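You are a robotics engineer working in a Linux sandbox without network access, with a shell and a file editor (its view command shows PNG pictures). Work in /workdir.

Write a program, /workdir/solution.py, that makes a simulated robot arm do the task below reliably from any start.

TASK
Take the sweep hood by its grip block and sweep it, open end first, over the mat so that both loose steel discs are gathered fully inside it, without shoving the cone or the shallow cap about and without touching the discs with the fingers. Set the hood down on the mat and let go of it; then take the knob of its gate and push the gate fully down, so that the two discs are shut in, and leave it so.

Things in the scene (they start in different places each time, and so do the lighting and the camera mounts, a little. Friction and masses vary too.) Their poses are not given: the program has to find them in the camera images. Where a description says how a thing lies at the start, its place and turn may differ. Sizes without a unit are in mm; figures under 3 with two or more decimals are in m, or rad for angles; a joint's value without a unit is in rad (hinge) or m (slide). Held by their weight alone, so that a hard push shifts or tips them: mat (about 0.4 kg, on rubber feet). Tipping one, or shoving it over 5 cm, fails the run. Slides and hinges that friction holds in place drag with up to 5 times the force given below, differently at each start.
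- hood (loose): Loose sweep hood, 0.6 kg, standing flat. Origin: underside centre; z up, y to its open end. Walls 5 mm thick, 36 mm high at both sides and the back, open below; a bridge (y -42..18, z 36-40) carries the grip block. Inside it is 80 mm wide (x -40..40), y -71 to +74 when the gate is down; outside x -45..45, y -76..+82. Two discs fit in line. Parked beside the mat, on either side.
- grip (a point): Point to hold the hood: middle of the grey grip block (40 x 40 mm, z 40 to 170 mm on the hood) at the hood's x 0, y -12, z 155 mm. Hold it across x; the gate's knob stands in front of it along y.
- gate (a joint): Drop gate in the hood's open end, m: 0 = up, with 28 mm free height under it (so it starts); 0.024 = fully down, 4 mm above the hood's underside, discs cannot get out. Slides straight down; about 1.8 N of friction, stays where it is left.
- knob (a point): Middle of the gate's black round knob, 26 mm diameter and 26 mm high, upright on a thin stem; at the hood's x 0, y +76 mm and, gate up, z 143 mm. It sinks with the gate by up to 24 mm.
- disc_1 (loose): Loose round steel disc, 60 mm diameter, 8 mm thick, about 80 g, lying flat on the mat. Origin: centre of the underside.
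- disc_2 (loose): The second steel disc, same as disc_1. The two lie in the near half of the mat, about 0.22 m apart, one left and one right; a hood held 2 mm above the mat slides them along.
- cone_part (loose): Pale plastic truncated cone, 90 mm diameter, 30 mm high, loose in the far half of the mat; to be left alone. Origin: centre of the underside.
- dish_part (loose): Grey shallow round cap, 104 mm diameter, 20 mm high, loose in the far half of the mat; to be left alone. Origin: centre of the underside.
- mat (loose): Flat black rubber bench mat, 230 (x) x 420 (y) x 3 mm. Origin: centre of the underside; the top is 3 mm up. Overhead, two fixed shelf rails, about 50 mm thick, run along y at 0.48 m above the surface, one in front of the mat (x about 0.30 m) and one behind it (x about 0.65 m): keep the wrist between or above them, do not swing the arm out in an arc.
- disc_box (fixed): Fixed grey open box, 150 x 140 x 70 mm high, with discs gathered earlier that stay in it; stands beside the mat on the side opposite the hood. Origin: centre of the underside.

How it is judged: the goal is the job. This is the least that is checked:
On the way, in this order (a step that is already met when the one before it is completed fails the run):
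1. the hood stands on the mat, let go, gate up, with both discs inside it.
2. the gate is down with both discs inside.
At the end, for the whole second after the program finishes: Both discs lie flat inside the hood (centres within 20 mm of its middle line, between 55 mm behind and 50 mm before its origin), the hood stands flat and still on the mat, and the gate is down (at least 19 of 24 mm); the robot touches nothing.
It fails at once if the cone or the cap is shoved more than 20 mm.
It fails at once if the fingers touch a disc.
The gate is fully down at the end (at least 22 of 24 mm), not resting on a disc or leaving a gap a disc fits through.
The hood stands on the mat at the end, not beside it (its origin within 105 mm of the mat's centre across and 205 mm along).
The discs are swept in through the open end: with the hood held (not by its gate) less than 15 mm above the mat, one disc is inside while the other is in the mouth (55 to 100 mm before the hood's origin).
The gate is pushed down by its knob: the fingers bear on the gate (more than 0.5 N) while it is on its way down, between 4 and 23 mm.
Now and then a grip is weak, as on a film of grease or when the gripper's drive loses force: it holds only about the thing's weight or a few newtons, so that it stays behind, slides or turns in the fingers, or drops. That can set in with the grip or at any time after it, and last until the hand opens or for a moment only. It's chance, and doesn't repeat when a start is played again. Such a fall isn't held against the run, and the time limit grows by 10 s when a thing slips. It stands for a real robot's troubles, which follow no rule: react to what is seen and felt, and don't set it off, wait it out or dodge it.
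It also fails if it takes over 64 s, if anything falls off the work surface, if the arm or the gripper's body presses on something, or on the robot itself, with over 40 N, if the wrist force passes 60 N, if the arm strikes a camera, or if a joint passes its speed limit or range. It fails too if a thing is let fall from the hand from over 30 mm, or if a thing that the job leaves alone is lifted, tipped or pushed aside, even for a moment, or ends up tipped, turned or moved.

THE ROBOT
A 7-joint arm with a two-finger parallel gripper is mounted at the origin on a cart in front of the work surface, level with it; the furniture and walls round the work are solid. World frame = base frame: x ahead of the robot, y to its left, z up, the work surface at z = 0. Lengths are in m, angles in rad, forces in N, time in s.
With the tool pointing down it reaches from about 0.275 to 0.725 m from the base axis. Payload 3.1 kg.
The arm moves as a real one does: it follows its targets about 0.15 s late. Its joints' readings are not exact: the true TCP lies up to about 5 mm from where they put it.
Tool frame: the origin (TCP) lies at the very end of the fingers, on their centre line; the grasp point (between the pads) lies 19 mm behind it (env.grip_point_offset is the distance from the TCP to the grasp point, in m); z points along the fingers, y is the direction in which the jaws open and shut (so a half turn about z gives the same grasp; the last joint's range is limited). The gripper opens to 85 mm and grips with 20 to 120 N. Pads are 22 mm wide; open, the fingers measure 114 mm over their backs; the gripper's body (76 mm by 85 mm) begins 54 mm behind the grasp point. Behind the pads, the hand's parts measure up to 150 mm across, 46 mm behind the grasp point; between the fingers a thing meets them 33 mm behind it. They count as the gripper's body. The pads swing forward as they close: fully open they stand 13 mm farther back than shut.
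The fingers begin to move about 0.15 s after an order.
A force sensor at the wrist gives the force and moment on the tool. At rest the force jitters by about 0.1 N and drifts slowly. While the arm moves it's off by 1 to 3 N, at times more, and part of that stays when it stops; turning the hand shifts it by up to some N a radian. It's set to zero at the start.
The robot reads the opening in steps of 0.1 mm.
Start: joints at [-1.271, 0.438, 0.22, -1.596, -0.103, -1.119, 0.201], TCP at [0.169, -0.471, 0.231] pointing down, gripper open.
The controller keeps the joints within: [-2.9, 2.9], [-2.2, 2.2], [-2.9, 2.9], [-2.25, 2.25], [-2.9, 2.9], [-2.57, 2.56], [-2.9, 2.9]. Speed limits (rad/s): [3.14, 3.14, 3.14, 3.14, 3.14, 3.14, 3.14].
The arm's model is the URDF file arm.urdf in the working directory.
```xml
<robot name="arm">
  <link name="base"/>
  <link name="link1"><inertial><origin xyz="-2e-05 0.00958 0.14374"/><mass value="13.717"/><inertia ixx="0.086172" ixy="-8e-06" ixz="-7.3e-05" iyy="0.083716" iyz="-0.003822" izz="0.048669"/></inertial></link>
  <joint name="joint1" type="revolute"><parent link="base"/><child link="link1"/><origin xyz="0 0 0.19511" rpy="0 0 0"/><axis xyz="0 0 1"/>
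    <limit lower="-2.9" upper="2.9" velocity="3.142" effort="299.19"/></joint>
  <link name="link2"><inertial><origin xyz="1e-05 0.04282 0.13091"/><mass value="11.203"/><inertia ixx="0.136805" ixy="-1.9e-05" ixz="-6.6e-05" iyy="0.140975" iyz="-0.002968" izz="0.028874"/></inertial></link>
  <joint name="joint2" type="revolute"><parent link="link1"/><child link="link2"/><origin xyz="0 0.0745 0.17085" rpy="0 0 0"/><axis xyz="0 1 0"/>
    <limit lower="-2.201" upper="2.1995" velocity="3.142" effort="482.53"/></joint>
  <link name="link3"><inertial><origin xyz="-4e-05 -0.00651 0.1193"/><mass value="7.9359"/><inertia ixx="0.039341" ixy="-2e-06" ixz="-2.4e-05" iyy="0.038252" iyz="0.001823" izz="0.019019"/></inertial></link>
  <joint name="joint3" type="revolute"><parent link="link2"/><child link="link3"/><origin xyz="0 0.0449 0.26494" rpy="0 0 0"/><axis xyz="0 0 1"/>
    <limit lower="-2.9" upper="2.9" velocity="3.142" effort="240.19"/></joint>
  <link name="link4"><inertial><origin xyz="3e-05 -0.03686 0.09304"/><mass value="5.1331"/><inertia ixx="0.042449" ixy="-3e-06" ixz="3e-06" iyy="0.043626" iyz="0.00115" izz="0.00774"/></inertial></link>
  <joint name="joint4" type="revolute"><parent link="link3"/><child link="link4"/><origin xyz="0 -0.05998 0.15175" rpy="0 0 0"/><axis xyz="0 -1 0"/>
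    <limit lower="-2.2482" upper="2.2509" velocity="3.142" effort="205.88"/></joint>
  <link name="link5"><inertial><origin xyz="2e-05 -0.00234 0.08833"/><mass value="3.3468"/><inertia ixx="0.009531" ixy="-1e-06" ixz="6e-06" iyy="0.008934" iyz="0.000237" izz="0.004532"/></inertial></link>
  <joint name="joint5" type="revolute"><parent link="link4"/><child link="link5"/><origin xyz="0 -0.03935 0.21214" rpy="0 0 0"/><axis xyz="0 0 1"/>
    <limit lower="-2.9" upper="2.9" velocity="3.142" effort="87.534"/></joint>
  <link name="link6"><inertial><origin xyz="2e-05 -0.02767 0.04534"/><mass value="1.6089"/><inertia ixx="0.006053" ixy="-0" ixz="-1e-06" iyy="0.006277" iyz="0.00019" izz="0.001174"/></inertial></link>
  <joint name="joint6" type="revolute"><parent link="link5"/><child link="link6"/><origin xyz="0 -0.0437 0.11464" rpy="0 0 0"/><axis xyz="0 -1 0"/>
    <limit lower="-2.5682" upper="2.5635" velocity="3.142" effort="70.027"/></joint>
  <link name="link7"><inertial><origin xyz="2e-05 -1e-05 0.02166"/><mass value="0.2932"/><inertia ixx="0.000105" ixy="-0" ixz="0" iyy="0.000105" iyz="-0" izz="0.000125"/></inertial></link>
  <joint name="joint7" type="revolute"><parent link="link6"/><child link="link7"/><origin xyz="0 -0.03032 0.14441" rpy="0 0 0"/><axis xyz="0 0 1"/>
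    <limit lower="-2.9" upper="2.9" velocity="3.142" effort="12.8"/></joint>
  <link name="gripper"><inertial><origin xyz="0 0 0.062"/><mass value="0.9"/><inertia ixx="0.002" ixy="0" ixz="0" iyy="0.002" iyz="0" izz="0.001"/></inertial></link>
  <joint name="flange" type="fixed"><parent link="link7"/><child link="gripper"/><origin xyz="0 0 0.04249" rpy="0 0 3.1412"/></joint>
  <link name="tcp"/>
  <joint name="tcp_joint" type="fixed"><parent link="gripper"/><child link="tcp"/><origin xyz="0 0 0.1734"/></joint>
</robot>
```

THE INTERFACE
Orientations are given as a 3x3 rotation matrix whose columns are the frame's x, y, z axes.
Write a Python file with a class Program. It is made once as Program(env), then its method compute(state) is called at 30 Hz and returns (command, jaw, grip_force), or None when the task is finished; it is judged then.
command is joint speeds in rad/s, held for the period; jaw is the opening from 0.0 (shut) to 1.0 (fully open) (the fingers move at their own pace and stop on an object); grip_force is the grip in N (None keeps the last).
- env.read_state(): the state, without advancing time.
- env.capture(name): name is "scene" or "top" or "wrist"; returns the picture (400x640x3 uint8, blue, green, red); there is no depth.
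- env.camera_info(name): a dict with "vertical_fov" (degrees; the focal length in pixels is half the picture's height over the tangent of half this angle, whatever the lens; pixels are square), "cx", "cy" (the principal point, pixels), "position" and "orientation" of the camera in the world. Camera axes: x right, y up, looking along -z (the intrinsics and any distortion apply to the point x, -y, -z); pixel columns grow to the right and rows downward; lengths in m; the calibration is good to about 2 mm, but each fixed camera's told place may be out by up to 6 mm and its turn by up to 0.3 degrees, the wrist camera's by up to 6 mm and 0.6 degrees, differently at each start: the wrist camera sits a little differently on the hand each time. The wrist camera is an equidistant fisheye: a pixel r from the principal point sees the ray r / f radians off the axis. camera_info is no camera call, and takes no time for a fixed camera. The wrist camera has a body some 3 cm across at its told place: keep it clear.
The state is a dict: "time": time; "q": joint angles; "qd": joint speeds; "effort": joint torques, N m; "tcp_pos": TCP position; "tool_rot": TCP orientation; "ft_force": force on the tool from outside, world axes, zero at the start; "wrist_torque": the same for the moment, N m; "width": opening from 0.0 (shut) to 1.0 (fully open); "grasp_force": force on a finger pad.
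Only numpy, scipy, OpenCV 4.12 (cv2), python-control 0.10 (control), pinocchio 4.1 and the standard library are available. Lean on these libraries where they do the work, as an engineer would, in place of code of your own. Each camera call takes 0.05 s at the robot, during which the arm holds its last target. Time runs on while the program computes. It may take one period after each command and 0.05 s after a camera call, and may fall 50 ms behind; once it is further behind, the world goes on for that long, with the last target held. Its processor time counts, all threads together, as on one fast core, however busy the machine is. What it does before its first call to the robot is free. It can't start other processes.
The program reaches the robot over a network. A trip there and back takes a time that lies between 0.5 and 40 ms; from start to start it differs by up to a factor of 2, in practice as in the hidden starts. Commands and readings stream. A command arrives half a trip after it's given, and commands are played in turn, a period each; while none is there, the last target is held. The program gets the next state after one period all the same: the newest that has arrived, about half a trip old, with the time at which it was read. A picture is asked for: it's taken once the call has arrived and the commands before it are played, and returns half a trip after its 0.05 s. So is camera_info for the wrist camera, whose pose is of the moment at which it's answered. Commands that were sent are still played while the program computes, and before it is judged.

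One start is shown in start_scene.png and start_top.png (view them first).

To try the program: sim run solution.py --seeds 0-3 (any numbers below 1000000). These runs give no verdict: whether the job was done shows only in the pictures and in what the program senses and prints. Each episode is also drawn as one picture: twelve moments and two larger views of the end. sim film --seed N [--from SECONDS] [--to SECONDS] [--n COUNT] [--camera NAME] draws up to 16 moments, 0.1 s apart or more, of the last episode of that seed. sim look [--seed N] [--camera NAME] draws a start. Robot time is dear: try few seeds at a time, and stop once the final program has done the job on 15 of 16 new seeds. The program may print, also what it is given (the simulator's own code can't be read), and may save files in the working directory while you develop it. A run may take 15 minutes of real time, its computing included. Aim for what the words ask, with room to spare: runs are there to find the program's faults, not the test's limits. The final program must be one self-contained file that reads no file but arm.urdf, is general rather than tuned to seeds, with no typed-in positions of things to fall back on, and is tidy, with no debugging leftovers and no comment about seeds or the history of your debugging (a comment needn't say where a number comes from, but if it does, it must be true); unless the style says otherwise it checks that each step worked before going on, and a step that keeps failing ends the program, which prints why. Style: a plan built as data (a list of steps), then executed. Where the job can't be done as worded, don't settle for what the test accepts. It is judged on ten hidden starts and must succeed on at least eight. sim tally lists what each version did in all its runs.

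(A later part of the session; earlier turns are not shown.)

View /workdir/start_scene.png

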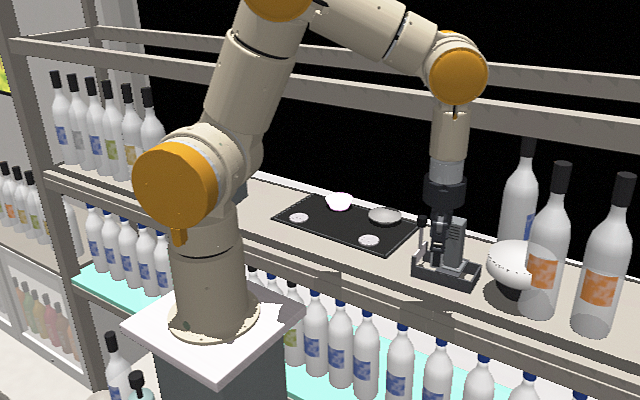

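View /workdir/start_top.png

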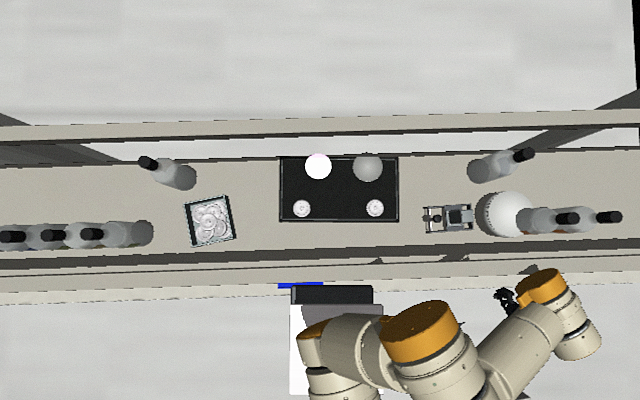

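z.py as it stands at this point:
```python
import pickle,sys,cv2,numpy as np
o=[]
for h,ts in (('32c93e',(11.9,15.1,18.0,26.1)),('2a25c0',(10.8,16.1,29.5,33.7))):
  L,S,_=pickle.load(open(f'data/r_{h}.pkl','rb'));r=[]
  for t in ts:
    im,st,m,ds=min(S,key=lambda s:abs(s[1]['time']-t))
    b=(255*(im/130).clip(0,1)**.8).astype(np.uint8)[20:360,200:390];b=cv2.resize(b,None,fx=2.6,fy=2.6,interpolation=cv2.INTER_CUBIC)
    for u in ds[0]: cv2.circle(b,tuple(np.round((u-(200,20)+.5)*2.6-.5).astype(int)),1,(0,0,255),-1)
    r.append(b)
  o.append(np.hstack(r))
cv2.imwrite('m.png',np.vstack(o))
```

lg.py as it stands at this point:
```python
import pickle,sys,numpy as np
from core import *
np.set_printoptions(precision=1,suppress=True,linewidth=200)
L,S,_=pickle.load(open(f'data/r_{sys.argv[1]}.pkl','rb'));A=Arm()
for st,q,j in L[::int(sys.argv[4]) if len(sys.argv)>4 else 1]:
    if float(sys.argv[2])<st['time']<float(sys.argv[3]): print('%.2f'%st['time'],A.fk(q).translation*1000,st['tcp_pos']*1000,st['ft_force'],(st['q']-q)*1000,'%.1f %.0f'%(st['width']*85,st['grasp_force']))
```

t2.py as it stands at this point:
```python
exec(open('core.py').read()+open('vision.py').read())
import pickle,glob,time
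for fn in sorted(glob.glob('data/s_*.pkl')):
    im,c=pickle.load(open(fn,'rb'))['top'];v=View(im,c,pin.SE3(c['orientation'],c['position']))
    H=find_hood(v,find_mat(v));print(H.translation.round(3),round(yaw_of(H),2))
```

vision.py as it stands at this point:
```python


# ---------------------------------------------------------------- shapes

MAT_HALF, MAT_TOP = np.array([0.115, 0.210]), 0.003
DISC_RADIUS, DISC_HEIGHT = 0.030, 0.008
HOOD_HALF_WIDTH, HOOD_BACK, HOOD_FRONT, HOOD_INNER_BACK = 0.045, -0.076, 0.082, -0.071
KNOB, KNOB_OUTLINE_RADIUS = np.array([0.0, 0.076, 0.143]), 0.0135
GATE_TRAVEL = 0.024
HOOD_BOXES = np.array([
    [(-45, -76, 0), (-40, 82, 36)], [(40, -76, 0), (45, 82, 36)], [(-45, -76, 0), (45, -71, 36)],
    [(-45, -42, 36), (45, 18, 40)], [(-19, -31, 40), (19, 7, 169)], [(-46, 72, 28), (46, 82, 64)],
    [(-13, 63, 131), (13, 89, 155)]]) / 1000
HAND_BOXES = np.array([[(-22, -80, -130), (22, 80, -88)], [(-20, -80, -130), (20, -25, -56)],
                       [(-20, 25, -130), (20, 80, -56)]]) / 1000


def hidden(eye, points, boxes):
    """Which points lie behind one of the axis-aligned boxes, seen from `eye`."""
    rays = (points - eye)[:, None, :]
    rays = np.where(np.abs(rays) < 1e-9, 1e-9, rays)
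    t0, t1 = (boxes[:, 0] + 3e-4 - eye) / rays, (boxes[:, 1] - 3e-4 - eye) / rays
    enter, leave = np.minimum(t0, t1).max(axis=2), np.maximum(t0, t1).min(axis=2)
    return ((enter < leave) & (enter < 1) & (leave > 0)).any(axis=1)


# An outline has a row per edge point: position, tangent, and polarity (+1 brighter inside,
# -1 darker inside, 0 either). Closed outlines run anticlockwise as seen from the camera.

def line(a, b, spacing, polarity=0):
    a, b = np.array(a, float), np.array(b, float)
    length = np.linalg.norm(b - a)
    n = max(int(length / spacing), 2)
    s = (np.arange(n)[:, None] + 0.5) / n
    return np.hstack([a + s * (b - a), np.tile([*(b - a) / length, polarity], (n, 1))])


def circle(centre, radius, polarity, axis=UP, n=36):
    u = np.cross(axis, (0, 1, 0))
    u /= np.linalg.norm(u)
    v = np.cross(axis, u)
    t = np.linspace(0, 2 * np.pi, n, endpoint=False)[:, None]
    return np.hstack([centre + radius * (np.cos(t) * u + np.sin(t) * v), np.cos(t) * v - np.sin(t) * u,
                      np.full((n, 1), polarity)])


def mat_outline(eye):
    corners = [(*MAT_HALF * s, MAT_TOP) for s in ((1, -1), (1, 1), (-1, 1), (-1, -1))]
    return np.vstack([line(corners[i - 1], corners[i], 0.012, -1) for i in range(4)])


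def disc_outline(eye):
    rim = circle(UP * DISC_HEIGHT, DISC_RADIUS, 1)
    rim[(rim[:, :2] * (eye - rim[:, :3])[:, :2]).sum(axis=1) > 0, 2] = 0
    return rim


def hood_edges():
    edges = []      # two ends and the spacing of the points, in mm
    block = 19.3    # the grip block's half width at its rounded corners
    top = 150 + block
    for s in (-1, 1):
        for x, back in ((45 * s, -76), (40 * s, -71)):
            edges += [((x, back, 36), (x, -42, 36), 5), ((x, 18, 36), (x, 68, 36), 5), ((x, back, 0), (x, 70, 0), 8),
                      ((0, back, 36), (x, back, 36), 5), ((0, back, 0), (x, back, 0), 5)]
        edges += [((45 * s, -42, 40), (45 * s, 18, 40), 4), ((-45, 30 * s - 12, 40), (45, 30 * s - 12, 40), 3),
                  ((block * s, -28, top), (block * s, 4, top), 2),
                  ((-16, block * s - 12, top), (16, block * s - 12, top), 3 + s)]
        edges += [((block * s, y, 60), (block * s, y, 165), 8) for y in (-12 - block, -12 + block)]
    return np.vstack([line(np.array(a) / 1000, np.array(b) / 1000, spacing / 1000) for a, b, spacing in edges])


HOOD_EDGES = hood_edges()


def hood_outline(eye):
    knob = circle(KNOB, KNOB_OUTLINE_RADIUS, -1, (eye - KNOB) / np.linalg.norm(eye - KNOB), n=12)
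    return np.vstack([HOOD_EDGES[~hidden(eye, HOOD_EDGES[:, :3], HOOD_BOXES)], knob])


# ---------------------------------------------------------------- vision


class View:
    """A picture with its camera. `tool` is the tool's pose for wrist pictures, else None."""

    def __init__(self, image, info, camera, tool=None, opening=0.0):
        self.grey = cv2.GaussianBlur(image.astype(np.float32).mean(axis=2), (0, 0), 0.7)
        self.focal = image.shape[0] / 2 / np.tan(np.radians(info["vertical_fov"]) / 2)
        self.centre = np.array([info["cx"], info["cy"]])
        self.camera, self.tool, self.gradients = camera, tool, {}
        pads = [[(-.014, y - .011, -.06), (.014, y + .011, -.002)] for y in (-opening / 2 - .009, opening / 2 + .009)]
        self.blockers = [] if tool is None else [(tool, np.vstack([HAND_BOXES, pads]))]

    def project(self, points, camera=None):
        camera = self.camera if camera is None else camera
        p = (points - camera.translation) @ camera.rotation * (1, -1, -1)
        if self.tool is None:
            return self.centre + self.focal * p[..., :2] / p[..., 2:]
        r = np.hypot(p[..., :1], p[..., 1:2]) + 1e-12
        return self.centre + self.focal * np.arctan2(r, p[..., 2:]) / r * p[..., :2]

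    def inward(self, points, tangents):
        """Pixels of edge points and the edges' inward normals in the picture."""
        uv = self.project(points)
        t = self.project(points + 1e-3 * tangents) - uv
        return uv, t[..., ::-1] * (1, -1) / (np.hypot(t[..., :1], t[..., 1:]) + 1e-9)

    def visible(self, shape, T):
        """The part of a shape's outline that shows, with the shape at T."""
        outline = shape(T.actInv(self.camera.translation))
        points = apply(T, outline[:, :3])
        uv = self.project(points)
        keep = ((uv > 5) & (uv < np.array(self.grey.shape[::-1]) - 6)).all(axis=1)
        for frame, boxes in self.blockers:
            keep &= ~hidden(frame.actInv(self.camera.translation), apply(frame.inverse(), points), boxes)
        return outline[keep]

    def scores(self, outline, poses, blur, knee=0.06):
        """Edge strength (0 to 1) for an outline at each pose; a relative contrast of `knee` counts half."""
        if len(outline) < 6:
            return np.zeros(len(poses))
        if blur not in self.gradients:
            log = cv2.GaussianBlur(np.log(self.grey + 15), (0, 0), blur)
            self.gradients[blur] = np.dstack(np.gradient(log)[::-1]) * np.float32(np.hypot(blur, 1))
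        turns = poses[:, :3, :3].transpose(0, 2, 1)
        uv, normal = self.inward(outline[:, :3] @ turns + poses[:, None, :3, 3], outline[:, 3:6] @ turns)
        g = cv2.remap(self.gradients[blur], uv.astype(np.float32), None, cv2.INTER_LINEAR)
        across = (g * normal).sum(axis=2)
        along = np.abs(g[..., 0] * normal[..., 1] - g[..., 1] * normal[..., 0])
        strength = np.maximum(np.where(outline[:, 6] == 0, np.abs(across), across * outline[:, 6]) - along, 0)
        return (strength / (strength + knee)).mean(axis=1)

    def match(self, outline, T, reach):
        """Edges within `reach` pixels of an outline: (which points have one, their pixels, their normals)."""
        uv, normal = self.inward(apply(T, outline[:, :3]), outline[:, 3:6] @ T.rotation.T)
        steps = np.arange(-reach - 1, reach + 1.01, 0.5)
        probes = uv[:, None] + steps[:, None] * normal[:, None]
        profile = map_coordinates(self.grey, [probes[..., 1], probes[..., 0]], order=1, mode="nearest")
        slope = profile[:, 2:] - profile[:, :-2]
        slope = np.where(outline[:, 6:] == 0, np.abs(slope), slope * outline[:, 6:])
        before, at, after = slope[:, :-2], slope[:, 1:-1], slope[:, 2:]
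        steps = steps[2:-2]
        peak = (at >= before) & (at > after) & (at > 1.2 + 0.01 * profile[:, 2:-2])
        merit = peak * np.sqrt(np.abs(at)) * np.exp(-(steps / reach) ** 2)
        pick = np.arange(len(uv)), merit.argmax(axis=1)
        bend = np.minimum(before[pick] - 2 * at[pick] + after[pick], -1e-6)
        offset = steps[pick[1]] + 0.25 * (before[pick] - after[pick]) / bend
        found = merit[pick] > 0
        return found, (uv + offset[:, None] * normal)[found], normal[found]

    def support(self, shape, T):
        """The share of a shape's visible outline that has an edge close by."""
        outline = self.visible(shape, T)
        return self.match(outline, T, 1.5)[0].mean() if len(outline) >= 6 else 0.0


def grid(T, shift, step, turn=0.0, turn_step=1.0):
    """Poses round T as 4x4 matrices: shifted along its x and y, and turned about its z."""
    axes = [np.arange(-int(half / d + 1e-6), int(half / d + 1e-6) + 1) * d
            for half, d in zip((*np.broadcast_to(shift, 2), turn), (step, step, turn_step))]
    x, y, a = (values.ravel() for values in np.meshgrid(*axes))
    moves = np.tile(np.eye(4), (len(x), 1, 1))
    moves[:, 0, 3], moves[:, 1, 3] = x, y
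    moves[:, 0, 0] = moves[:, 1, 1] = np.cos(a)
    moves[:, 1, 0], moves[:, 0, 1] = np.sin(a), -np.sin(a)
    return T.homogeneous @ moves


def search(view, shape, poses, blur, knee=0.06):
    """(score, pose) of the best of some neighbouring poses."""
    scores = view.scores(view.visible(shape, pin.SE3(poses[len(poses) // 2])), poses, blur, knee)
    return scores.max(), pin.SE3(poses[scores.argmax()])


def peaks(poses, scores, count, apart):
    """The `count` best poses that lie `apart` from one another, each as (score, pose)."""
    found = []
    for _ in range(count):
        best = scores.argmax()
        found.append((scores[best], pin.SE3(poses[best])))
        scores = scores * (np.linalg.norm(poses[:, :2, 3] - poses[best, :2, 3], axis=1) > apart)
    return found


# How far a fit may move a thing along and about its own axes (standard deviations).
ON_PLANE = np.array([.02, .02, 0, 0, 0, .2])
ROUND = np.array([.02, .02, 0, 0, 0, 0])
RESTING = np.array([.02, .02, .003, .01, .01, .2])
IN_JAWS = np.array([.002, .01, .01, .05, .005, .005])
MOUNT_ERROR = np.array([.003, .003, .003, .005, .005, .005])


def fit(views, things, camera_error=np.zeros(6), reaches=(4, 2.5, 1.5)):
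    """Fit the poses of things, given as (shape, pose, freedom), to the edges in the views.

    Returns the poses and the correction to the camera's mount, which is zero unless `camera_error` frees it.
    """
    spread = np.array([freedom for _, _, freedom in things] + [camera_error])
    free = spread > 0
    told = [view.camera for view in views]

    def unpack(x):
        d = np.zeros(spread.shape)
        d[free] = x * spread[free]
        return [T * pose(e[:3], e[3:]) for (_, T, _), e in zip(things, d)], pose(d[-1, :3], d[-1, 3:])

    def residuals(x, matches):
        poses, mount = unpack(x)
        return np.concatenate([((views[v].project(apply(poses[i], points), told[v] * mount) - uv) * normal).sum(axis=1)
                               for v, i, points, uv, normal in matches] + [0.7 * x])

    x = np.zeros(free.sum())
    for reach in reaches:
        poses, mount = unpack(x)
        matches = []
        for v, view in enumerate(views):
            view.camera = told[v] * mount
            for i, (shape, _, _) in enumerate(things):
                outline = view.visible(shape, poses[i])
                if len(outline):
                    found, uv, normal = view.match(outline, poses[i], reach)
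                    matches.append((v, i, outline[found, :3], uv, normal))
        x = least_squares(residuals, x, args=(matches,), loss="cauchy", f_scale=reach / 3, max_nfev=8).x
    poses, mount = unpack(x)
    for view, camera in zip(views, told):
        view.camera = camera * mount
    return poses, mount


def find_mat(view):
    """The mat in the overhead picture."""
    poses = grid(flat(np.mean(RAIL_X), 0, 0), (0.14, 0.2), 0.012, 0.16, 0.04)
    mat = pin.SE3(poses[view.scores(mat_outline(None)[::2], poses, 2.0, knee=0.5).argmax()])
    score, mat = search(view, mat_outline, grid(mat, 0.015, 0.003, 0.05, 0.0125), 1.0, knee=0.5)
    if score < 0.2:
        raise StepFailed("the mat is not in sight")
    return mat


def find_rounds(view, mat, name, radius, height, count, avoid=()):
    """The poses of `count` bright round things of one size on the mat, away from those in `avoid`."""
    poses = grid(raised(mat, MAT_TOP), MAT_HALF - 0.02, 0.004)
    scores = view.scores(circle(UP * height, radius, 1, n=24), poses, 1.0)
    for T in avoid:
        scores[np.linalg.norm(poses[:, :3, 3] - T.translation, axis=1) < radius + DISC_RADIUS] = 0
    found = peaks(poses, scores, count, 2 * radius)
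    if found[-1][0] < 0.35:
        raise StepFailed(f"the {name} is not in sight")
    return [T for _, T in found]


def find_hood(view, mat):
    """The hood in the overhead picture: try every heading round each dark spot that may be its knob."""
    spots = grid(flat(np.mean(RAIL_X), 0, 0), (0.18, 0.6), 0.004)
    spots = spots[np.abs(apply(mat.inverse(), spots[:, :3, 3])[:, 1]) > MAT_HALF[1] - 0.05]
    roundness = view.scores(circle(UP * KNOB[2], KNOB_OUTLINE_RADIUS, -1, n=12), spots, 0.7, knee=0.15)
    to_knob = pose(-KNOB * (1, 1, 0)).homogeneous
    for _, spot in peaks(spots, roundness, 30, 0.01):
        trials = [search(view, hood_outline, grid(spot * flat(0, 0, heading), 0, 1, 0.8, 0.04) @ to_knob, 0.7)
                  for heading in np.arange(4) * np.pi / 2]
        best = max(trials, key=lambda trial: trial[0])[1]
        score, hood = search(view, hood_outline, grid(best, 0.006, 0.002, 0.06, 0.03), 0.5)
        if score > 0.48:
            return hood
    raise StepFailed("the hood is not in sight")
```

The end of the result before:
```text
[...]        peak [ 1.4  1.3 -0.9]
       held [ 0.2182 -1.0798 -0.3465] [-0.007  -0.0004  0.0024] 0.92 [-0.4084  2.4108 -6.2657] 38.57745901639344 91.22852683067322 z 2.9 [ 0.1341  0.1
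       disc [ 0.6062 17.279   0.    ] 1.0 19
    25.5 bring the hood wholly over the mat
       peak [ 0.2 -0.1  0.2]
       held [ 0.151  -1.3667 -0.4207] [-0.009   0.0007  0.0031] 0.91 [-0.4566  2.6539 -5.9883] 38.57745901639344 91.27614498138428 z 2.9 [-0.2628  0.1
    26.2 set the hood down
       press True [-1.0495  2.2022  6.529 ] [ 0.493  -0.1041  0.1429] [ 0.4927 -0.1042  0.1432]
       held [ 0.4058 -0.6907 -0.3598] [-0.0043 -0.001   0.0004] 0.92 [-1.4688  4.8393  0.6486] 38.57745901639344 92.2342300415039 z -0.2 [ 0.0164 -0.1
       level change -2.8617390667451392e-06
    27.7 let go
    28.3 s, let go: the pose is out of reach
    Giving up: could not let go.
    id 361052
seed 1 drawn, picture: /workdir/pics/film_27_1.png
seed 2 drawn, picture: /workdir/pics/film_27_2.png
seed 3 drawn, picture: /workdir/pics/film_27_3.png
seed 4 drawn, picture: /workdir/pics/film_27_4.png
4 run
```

```bash
cd /workdir; sed -i "s/for h,ts in .*/for h,ts in (('3831a3',(11.8,13.1,16.5,19)),('361052',(11.8,13.4,16.5,25.5))):/" z.py; python3 z.py; python3 lg.py 3831a3 11.5 13.2 2
```

View /workdir/m.png

```text
11.54 [438.2 337.5 153. ] [437.5 338.6 153.8] [-1.9 -0.9 -6. ] [ 2.3 -1.6  0.1  0.3  1.   0.5 -0.3] 38.5 92
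11.61 [438.2 337.5 153. ] [437.2 338.1 153.4] [-2.8 -1.9 -7.1] [ 2.1 -1.1 -0.2 -0.3  0.9  1.  -0.3] 38.5 92
11.68 [438.2 337.5 153. ] [437.6 338.5 153.7] [-1.8 -1.1 -6. ] [ 2.1 -1.4 -0.1  0.2  0.9  0.5 -0.3] 38.5 92
11.88 [438.4 337.1 153. ] [437.7 338.  153.6] [-2.3 -1.3 -6.5] [ 1.5 -0.7  1.3  0.4  0.   1.5  2.3] 38.5 92
11.94 [439.4 334.6 153. ] [437.9 337.7 153.6] [-2.3 -1.2 -6.6] [ 2.4  2.6  9.4  2.7 -5.5  6.1 17.8] 38.5 92
12.01 [441.6 328.9 153. ] [438.1 337.5 153.6] [-2.1 -1.1 -6.6] [  5.1   9.6  27.9   7.7 -17.8  16.1  50.3] 38.5 92
12.07 [445. 320. 153.] [438.2 336.9 153.4] [-3.  -1.  -6.6] [  9.4  20.   54.2  14.8 -34.2  30.3  93.3] 38.5 92
12.14 [449.6 308.3 153. ] [440.3 334.2 153.4] [-2.2  0.8 -5.9] [ 13.1  29.1  79.   21.8 -48.5  40.3 139.5] 38.5 92
12.21 [454.8 294.9 153. ] [443.7 327.2 153.4] [-2.8 -0.4 -5.3] [ 14.7  33.5  99.1  24.7 -61.   47.5 179.6] 38.5 92
12.28 [460.1 281.2 153. ] [447.3 317.  153.2] [-3.2 -0.3 -5.3] [ 14.6  33.8 111.7  23.3 -68.1  50.5 205.8] 38.5 92
12.34 [465.1 268.5 153. ] [452.1 304.8 153.2] [-2.7 -1.3 -5.8] [ 12.8  30.2 114.2  19.7 -68.9  48.1 213.2] 38.5 92
12.41 [469.1 258.1 153. ] [457.4 291.2 153.3] [-1.7 -1.5 -6. ] [  9.9  24.4 105.9  15.2 -63.6  42.  200.1] 38.5 92
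12.47 [472.  250.8 153. ] [462.7 277.8 153.4] [-2.5 -2.7 -6.3] [  6.6  17.8  88.2  11.1 -53.   33.6 168.5] 38.5 92
12.54 [473.5 246.7 153. ] [467.4 266.  153.4] [-1.3 -2.7 -6. ] [  3.5  11.9  64.3   8.1 -39.   24.5 124.3] 38.5 92
12.61 [474.  245.5 153. ] [471.  256.7 153.5] [-1.6 -3.1 -6.7] [  1.1   7.2  39.5   6.3 -24.4  16.1  77.1] 38.5 92
12.68 [474.  245.4 153. ] [473.3 250.6 153.5] [-1.5 -2.6 -6.2] [ -0.4   4.1  20.4   5.3 -13.1   9.9  40. ] 38.5 92
12.74 [474.  245.4 153. ] [474.5 247.7 153.5] [-1.8 -2.5 -6.3] [-1.   2.6 10.2  4.9 -6.7  6.4 18.8] 38.5 92
12.81 [474.  245.4 153. ] [474.7 247.1 153.4] [-2.1 -1.7 -5.8] [-0.7  2.   6.2  3.9 -3.3  3.7  8.5] 38.5 92
12.88 [474.  245.4 153. ] [474.3 247.  153.2] [-2.5 -1.1 -6.1] [-0.5  1.6  4.6  2.5 -1.5  2.3  3.8] 38.5 92
12.94 [474.  245.4 153. ] [474.1 246.4 153. ] [-1.9 -1.4 -6.3] [-0.6  1.3  3.3  1.5 -0.9  1.6  1.8] 38.5 92
13.01 [474.  245.4 153. ] [474.1 246.  153. ] [-2.1 -1.6 -6.3] [-0.6  1.   2.2  1.  -0.7  1.1  0.9] 38.5 92
```

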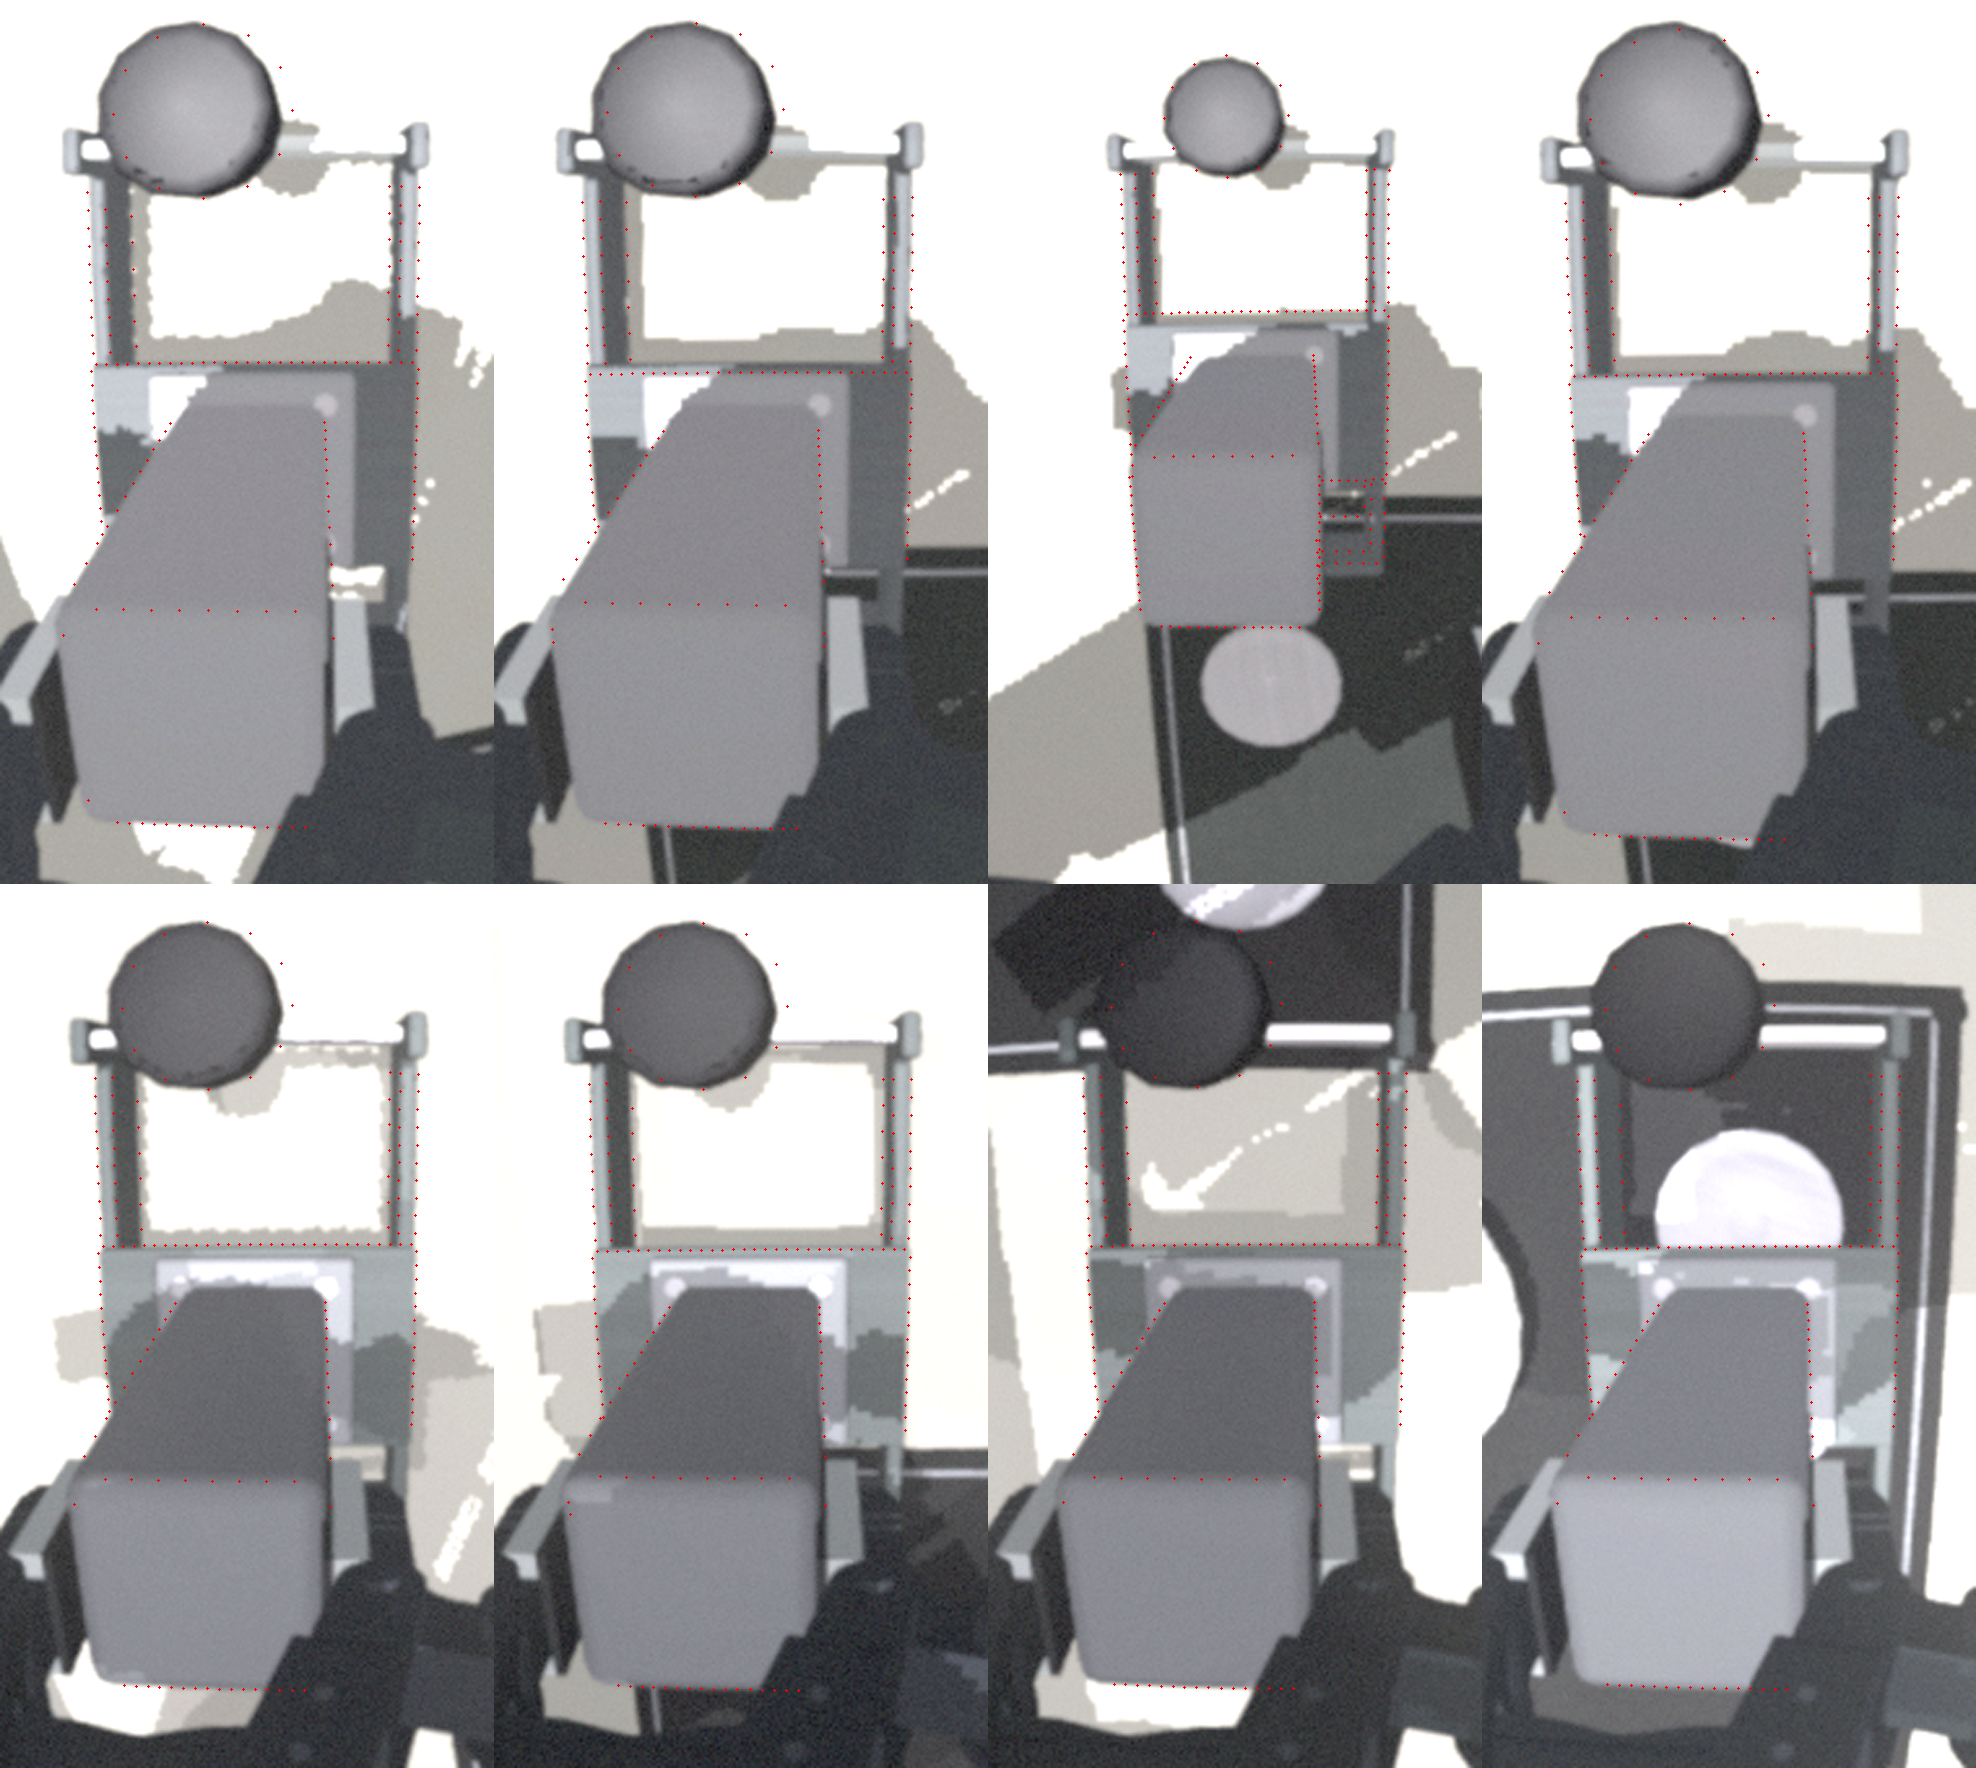

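```bash
cd /workdir; cat > t5.py <<'E'
exec(open('core.py').read()+open('vision.py').read())
import pickle,glob
A=Arm();GRIP = pose((0, -0.012, 0.138)) * TOOL_DOWN
acc={}
FREE=np.array([.005,.005,.005,.02,.02,.02])
for fn in glob.glob('data/r_*.pkl'):
    L,S,info=pickle.load(open(fn,'rb'))
    for k,(im,st,m,ds) in enumerate(S):
        if k<2 or not ds or len(ds[0])<60 or st['time']>34 and st['width']>.6: continue
        T=A.fk(st['q']);v=View(im,info,T*pin.SE3(m),T,st['width']*.085)
        H=T*GRIP.inverse()
        if st['width']>.6:
            H=raised(H,-.065);H=search(v,hood_outline,grid(H,.008,.001,.04,.02),1.)[1]
        H=fit([v],[(hood_outline,H,FREE)],reaches=(8,4,2,1.5))[0][0]
        if v.support(hood_outline,H)<.85:continue
        for z in (.043,.06):
            Y,X=np.meshgrid(np.arange(.095,-.085,-.00025),np.arange(-.06,.06,.00025),indexing='ij')
            uv=v.project(apply(H,np.dstack([X,Y,0*X+z]))).astype(np.float32)
            g=np.log(cv2.remap(v.grey,uv,None,cv2.INTER_CUBIC)+15)
            acc.setdefault((st['width']>.6,z),[]).append(g)
o=[]
for k,a in sorted(acc.items()):
    g=np.mean(a,0);g=cv2.cvtColor(cv2.normalize(g,None,0,255,32).astype(np.uint8),8)
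    for y in range(90,-90,-10): cv2.putText(g,str(y),(0,(95-y)*4),0,.35,(0,0,255));cv2.line(g,(0,(95-y)*4),(50,(95-y)*4),(0,0,255))
    for x in range(-50,60,10):cv2.line(g,((x+60)*4,0),((x+60)*4,20),(0,0,255))
    print(k,len(a));o.append(g)
cv2.imwrite('m.png',np.hstack(o))
E
python3 t5.py
```

View /workdir/m.png

```text
(False, 0.043) 50
(False, 0.06) 50
(True, 0.043) 13
(True, 0.06) 13
```

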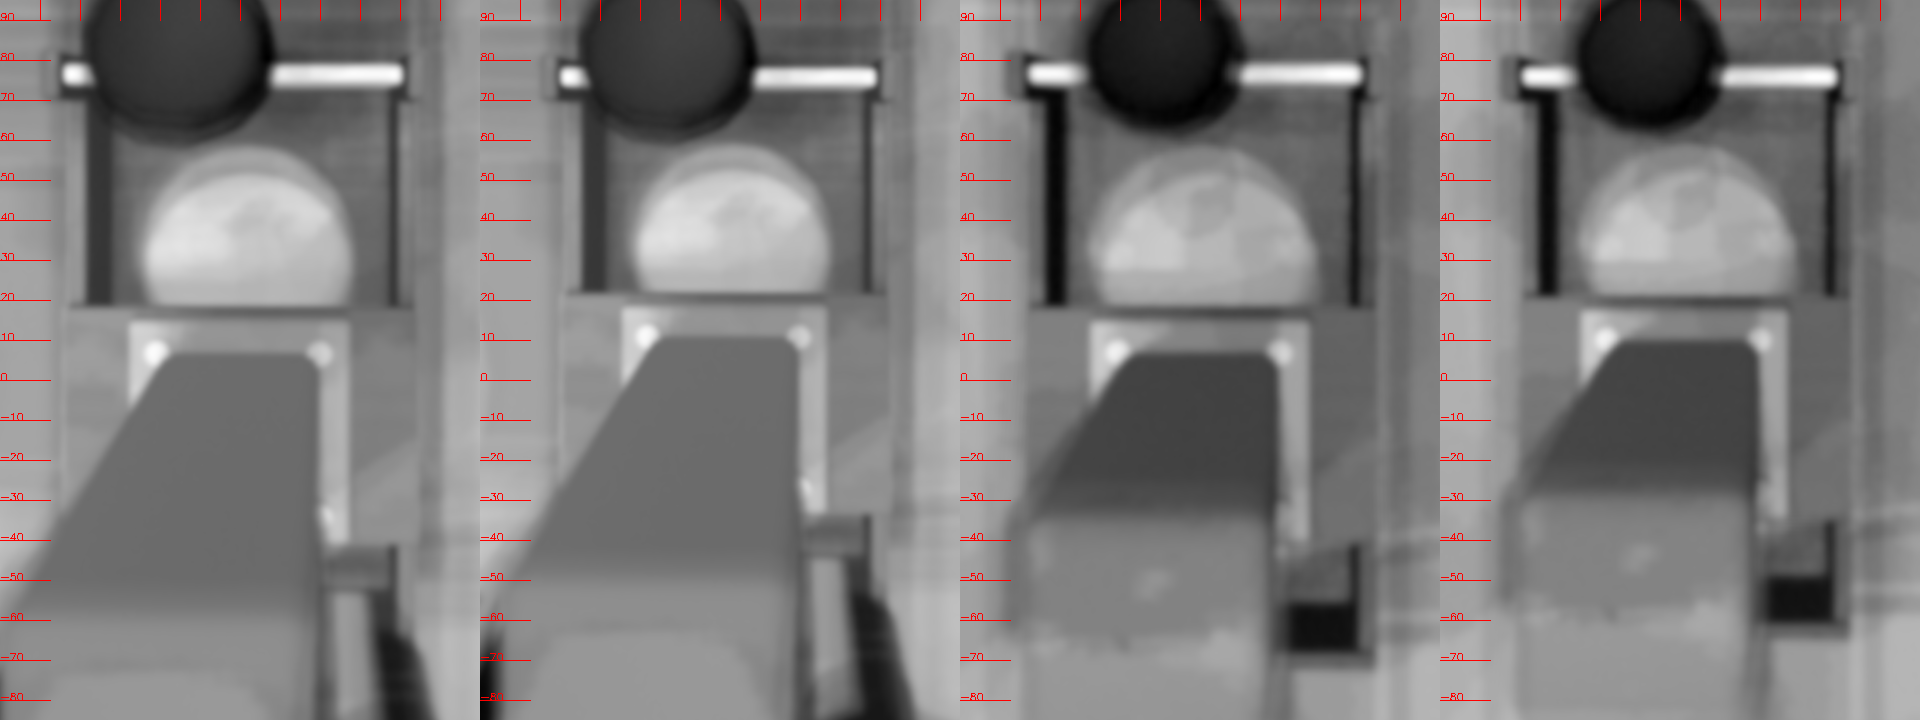

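```bash
cd /workdir; python3 - <<'E'
s=open('vision.py').read()
s=s.replace("[(-46, 72, 28), (46, 82, 64)],\n","[(-40, 74, 28), (40, 78, 60)],\n")
s=s.replace("edges = []      # two ends and the spacing of the points, in mm","""# Two ends and the spacing of the points in mm, then the polarity, if any.
    edges = [((27.5, -38, 43), (27.5, 14, 43), 4, 1), ((26, 15, 43), (-26, 15, 43), 3, 1),     # the block's flange
             ((-27.5, 14, 43), (-27.5, -38, 43), 4, 1), ((15, 7.5, 45), (-15, 7.5, 45), 2.5, -1),
             ((-38, 73.8, 60), (38, 73.8, 60), 4), ((-38, 78, 60), (38, 78, 60), 4)]           # the gate's top""")
s=s.replace("""    return np.vstack([line(np.array(a) / 1000, np.array(b) / 1000, spacing / 1000) for a, b, spacing in edges])""","""    return np.vstack([line(*edge) for edge in edges]) * (1e-3, 1e-3, 1e-3, 1, 1, 1, 1)""")
s=s.replace("np.linalg.norm(eye - KNOB), n=12)","np.linalg.norm(eye - KNOB), n=24)")
s=s.replace("IN_JAWS = np.array([.002, .01, .01, .05, .005, .005])","IN_JAWS = np.array([.003, .01, .01, .05, .015, .015])")
s=s.replace("            return hood\n","            print(score)\n            return hood\n")
open('vision.py','w').write(s)
E
python3 t2.py | paste - -; sed -i '/print(score)/d' vision.py
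cat > t4.py <<'E'
exec(open('core.py').read()+open('vision.py').read()+open('task.py').read())
import pickle,sys,glob
np.set_printoptions(precision=1,suppress=True,linewidth=200)
A=Arm()
for fn in sorted(glob.glob('data/r_*.pkl')):
    L,S,info=pickle.load(open(fn,'rb'));print(fn);ref=None
    for im,st,m,ds in S:
        if st['width']>.6: ref=None;continue
        T=A.fk(st['q']);o=[]
        for mode in (0,1):
            v=View(im,info,T*pin.SE3(m),T,st['width']*.085)
            E=T*(GRIP.inverse() if ref is None else ref)
            r=search(v,hood_outline,E.homogeneous@SLIPS,1.0)[1] if mode==0 or ref is None else E
            H=fit([v],[(hood_outline,r,IN_JAWS)],reaches=(4,2.5,1.5) if mode==0 else (3,2,1.5))[0][0];d=E.inverse()*H
            o.append('%5.1f %5.1f %5.1f %5.1f  %.2f  %4.1f'%(*d.translation*1e3,pin.log3(d.rotation)[0]*1e3,v.support(hood_outline,H),np.abs(apply(d,HOOD_CORNERS)[:,2]).max()*1e3))
        print('*' if ref is None else ' ','%.1f'%st['time'],' | '.join(o))
        if ref is None: ref=T.inverse()*H
E
python3 t4.py
```

```text
0.5816848795940193	[ 0.406 -0.333  0.   ] -0.09
0.5652244045694574	[ 0.401 -0.407  0.   ] 0.16
0.6111655731566735	[0.413 0.394 0.   ] -0.26
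0.5732826179584525	[0.443 0.348 0.   ] -0.24
0.6564240970446472	[ 0.541 -0.318  0.   ] -0.08
0.6412424093064694	[0.448 0.444 0.   ] 0.21
0.5743935834136749	[0.444 0.402 0.   ] -0.08
0.6286626788452028	[0.435 0.43  0.   ] -0.24
0.6173930059049996	[ 0.396 -0.301  0.   ] -0.33
0.5565557989784049	[0.517 0.385 0.   ] -0.29
0.5928308636319314	[ 0.402 -0.356  0.   ] 0.29
0.5699604340624201	[ 0.521 -0.365  0.   ] -0.12
0.5696061936390655	[ 0.392 -0.344  0.   ] -0.27
0.5580437429944184	[0.527 0.375 0.   ] -0.36
0.5648473741966372	[0.441 0.401 0.   ] 0.13
0.5678607147688652	[0.439 0.346 0.   ] 0.24
data/r_2a25c0.pkl
* 10.8  -0.2  -0.2   2.0  -0.1  0.86   2.5 |   0.2  -0.3   2.3  -3.5  0.82   2.8
  12.1   0.2  -0.1   0.2  -0.6  0.82   0.3 |   0.2  -0.2   0.1  -1.5  0.82   0.3
  13.3   0.2  -0.2  -0.2  -0.6  0.80   0.3 |   0.2  -0.2  -0.2  -0.6  0.80   0.3
  14.3   0.2  -0.2  -0.1  -1.0  0.82   0.3 |   0.2  -0.2  -0.1  -0.9  0.82   0.3
  16.1  -0.6  -0.4  -0.9   2.2  0.85   1.9 |   0.1  -0.4  -0.3  -0.8  0.81   0.6
  16.2  -0.5  -0.3  -1.0   3.9  0.86   2.0 |   0.1  -0.4  -0.3  -0.6  0.80   0.7
* 21.6  -0.5  -0.4  -1.2  -1.2  0.85   1.9 |  -0.5  -0.4  -1.2  -1.7  0.85   1.9
  22.7  -0.0  -0.1  -0.2   0.4  0.85   0.3 |  -0.0  -0.2  -0.2   0.0  0.86   0.2
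  23.4  -0.0  -0.1   0.0  -0.8  0.86   0.1 |   0.0  -0.1  -0.1   0.8  0.86   0.2
  25.2  -0.1  -0.2   0.1  -1.7  0.86   0.3 |  -0.1  -0.2   0.1  -1.9  0.85   0.3
  26.4  -0.1  -0.2  -0.2   0.2  0.87   0.3 |  -0.1  -0.2  -0.2  -0.2  0.86   0.2
  29.5  -0.3  -0.5  -0.3  -1.9  0.85   0.6 |  -0.3  -0.5  -0.3  -1.8  0.85   0.6
  30.3  -0.2  -0.5  -0.3  -2.3  0.86   0.5 |  -0.2  -0.5  -0.2  -2.8  0.85   0.5
  31.7  -0.2  -1.0   0.1  -7.4  0.85   0.8 |  -0.2  -1.1   0.2  -8.0  0.87   1.0
data/r_32c93e.pkl
* 11.9   1.4  -0.1   0.9   2.1  0.91   1.1 |   1.7   0.1   1.2   2.3  0.85   1.9
  13.2  -0.4  -0.4   0.1  -3.3  0.88   0.9 |  -0.4  -0.4  -0.2  -1.6  0.89   0.9
  15.1  -0.3  -0.7  -0.9  -0.1  0.82   1.5 |  -0.4  -0.7  -0.9  -0.2  0.81   1.5
  16.2  -0.3  -0.5  -0.2  -3.5  0.88   1.0 |  -0.4  -0.6  -0.2  -3.5  0.89   1.0
  18.0  -0.5  -0.6  -1.0  -0.1  0.87   1.6 |  -0.4  -0.6  -0.7  -1.3  0.88   1.3
  18.1  -0.5  -0.6  -0.9   0.2  0.85   1.6 |  -0.5  -0.6  -0.9   0.6  0.87   1.6
* 23.6  -0.3  -0.3  -2.4   0.9  0.86   3.0 |  -0.3  -0.2  -2.5   2.7  0.83   3.4
  24.7   0.1  -0.1   0.3  -3.6  0.90   0.7 |   0.1  -0.1   0.2  -2.7  0.90   0.6
  26.1   0.5  -1.4  -4.6 -11.8  0.88   5.6 |   0.6  -1.3  -4.6  -9.8  0.89   5.5
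  26.1   0.6  -1.4  -4.6 -11.9  0.91   5.7 |   0.7  -1.3  -4.5 -11.1  0.92   5.6
* 31.2  -0.4  -0.2  -2.1  -0.2  0.89   2.6 |  -0.4  -0.2  -2.2   1.1  0.90   2.8
  32.4  -0.1  -0.3  -0.1  -2.6  0.87   0.4 |  -0.1  -0.2  -0.1  -2.0  0.87   0.5
  33.8   0.2  -0.2  -0.8   1.0  0.87   0.9 |   0.2  -0.2  -0.7   1.0  0.86   0.8
  35.5  -0.1  -0.6   0.2  -6.8  0.92   0.8 |  -0.2  -0.6   0.2  -6.6  0.92   0.7
  36.5  -0.1  -0.3  -0.2  -2.0  0.86   0.5 |  -0.1  -0.3  -0.2  -2.0  0.85   0.5
  39.5  -0.1  -0.9  -0.2  -5.0  0.88   0.8 |  -0.1  -0.9  -0.3  -4.1  0.89   0.8
  40.2  -0.1  -0.8   0.2  -6.1  0.91   0.7 |  -0.1  -0.8  -0.0  -4.9  0.88   0.6
  41.6  -0.5  -1.1  -0.1  -5.7  0.87   0.9 |  -0.5  -1.1  -0.1  -6.0  0.85   0.9
data/r_361052.pkl
* 10.5  -0.6  -1.9   1.0 -12.7  0.90   2.1 |  -0.7  -1.9   1.1 -13.0  0.88   2.5
  11.8   0.4   0.0   0.0  -0.3  0.90   0.3 |   0.2   0.0  -0.1   0.3  0.88   0.1
  13.4   0.1  -0.2  -0.2  -1.1  0.92   0.4 |   0.0  -0.3  -0.1  -1.9  0.91   0.3
  16.5   0.2  -0.2  -0.2  -1.9  0.92   0.4 |   0.2  -0.1  -0.2  -1.9  0.91   0.4
  17.4   0.2   0.0  -0.4   1.0  0.91   0.5 |   0.2   0.0  -0.4   1.0  0.90   0.5
  19.2   0.2  -0.3  -0.2  -2.7  0.90   0.4 |   0.3  -0.3  -0.4  -1.8  0.90   0.5
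  20.8   0.3   0.7  -0.2   4.4  0.88   0.6 |   0.3   0.8  -0.2   4.8  0.88   0.6
  21.7   0.3  -0.3  -0.3  -1.3  0.88   0.5 |   0.3  -0.3  -0.3  -1.4  0.88   0.5
  25.5   0.2  -0.7  -0.6  -2.9  0.92   0.8 |   0.2  -0.7  -0.6  -3.1  0.92   0.8
  26.2   0.1  -0.7  -0.4  -4.2  0.91   0.8 |   0.1  -0.7  -0.3  -4.9  0.92   0.8
  27.7   0.4  -0.2  -0.3  -1.3  0.92   0.5 |   0.4  -0.2  -0.3  -1.4  0.92   0.4
data/r_3831a3.pkl
* 10.5  -0.1  -1.4   0.3  -7.4  0.89   1.1 |  -0.1  -1.3   0.3  -7.2  0.89   1.1
  11.8   0.0  -0.1   0.0  -0.5  0.89   0.1 |   0.0  -0.0  -0.0  -0.3  0.89   0.1
  13.1  -0.1   0.2   0.3   1.0  0.90   0.4 |  -0.1   0.3   0.0   3.2  0.88   0.5
  13.2  -0.0   0.2   0.3   1.4  0.89   0.4 |  -0.0   0.2   0.2   1.6  0.89   0.4
* 19.5  -1.0  -4.8   3.1 -29.9  0.88   5.8 |  -1.0  -4.8   3.1 -29.8  0.88   5.8
  20.7   0.0   0.0  -0.1  -0.0  0.89   0.1 |   0.0   0.0  -0.0  -0.2  0.89   0.1
  21.4  -0.0  -0.2  -0.0  -1.5  0.89   0.2 |  -0.1  -0.2  -0.0  -2.0  0.87   0.4
  24.4  -0.2   0.1  -0.3   0.4  0.86   0.5 |  -0.2   0.1  -0.2  -0.1  0.86   0.5
  25.3  -0.1   0.3  -0.5   2.7  0.84   0.9 |  -0.1   0.3  -0.5   2.6  0.84   0.9
  27.1  -0.2   0.2  -0.5   3.0  0.84   0.9 |  -0.2   0.2  -0.4   1.9  0.83   0.7
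  28.6   0.1   1.2  -0.4   9.6  0.82   1.1 |   0.1   1.2  -0.2   8.5  0.82   1.0
  29.6  -0.1   0.2  -0.4   1.8  0.82   0.7 |  -0.2   0.2  -0.4   2.2  0.84   0.8
  33.0  -0.0  -0.2  -0.2  -0.5  0.83   0.4 |  -0.1  -0.2  -0.3  -0.0  0.82   0.4
  33.7   0.0   0.2  -0.4   3.2  0.84   0.7 |  -0.0   0.2  -0.3   2.2  0.84   0.5
  35.2   0.2   0.7  -0.4   6.3  0.84   1.0 |   0.2   0.7  -0.5   6.4  0.85   1.0
data/r_943dfa.pkl
* 10.5  -0.7  -1.4   0.3  -5.2  0.86   1.0 |  -0.6  -1.4   0.4  -5.4  0.86   1.0
  11.8   0.1  -0.0   0.2  -1.8  0.87   0.3 |   0.1  -0.0   0.2  -1.7  0.87   0.3
  13.4   0.1   0.0   0.2  -1.1  0.87   0.4 |   0.1   0.0   0.4  -1.8  0.87   0.5
  16.4   0.3  -0.1   0.4  -3.7  0.86   0.7 |   0.3  -0.1   0.4  -3.4  0.86   0.7
  17.3   0.2  -0.1   0.6  -5.1  0.85   1.0 |   0.2  -0.1   0.6  -5.1  0.85   1.0
  19.2   0.1  -0.2   0.1  -3.3  0.87   0.4 |   0.1  -0.2   0.1  -3.3  0.87   0.4
  20.8   0.4   0.9   0.1   5.3  0.86   0.6 |   0.4   0.9   0.1   5.1  0.87   0.6
  22.0   0.1  -0.2  -0.1  -1.5  0.87   0.3 |   0.1  -0.2  -0.1  -1.7  0.87   0.3
  25.4   0.1  -0.9  -0.1  -6.0  0.88   0.7 |   0.1  -0.9  -0.1  -5.9  0.87   0.6
  26.4   0.1  -0.3  -0.3   0.3  0.85   0.4 |   0.1  -0.3  -0.3   0.0  0.86   0.3
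  27.9   0.4   0.2  -0.1   2.7  0.87   0.4 |   0.4   0.2  -0.1   2.4  0.87   0.4
data/r_a5a0ff.pkl
* 9.9   0.3  -1.1   1.0  -5.4  0.91   1.4 |   0.2  -1.1   1.0  -5.5  0.92   1.4
  11.3   0.0   0.1   0.1  -0.1  0.89   0.1 |   0.0   0.1   0.1  -0.4  0.89   0.2
  12.8  -0.5   0.1  -0.0   1.1  0.92   0.5 |  -0.3   0.1   0.1   0.6  0.93   0.4
  15.9  -0.2   0.0  -0.7   4.0  0.91   1.3 |  -0.2  -0.0  -0.8   3.4  0.91   1.2
  16.8  -0.1   0.2  -0.8   6.7  0.90   1.5 |  -0.2   0.0  -0.6   3.7  0.89   1.2
  18.7  -0.4   0.1  -0.7   6.1  0.87   1.4 |  -0.4   0.1  -0.7   6.1  0.87   1.5
  20.3   0.5   0.7  -0.3   8.8  0.90   1.0 |   0.4   0.7  -0.4   8.7  0.90   1.1
  21.5  -0.1  -0.1  -0.4   3.1  0.89   0.9 |  -0.2  -0.1  -0.4   2.5  0.88   0.8
  24.9  -0.2  -0.6  -0.5  -0.6  0.86   0.6 |  -0.4  -0.5  -0.8   1.3  0.86   1.1
  26.4   0.2   0.0   0.0   0.3  0.89   0.4 |   0.1   0.0   0.0   0.1  0.89   0.4
data/r_dded3d.pkl
* 10.5  -1.5  -1.4   1.1 -11.2  0.90   2.5 |  -1.5  -1.4   1.1 -11.2  0.90   2.4
  11.4   0.1  -0.7 -13.8   2.9  0.89  14.1 |  -1.6  -2.1  -0.1  -9.5  0.56   1.4
  11.5   0.1  -0.7 -14.0   2.0  0.89  14.1 |  -1.5   3.4  -0.3  26.4  0.66   2.7
* 16.7  -1.4  -0.8   0.3 -12.0  0.89   1.6 |  -1.5  -0.8   0.3 -11.7  0.89   1.6
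  17.5   0.1   0.0  -0.4   2.1  0.89   0.6 |   0.1   0.0  -0.3   2.1  0.89   0.5
  19.0   0.2   0.1  -0.4   3.7  0.89   0.7 |   0.2   0.1  -0.6   5.7  0.90   1.1
  22.0   0.5   0.3  -0.7   7.4  0.82   1.4 |   0.5   0.3  -0.7   7.2  0.82   1.4
  22.8   0.4   0.5  -0.6   7.8  0.83   1.3 |   0.4   0.5  -0.6   7.5  0.83   1.3
  24.6   0.4   0.3  -0.7   7.6  0.82   1.4 |   0.4   0.3  -0.6   7.3  0.82   1.3
  26.2   0.4   1.3  -0.6  14.4  0.82   1.9 |   0.3   1.3  -0.5  13.3  0.82   1.6
  26.9   0.3   1.4  -0.6  14.6  0.81   1.8 |   0.3   1.4  -0.5  14.0  0.81   1.7
  27.8   0.2   0.5  -0.5   8.4  0.81   1.2 |   0.2   0.5  -0.5   8.1  0.81   1.1
  28.5   0.3   0.6  -0.9  12.0  0.84   2.0 |   0.2   0.5  -0.6   8.9  0.82   1.3
  29.5  -0.0   1.0  -0.5  11.2  0.82   1.4 |  -0.0   1.0  -0.5  11.6  0.82   1.4
  30.3   0.4   1.2  -0.5  12.8  0.83   1.6 |   0.4   1.2  -0.5  12.7  0.83   1.6
  34.5   0.5   0.1  -0.5   5.4  0.83   1.2 |   0.5   0.0  -0.5   5.1  0.83   1.1
  35.3   0.2   0.2  -1.0   9.0  0.84   1.9 |   0.2   0.1  -0.9   7.9  0.85   1.6
  36.4   0.2   0.9  -0.7  12.0  0.84   1.7 |   0.2   0.9  -0.6  11.7  0.84   1.6
```

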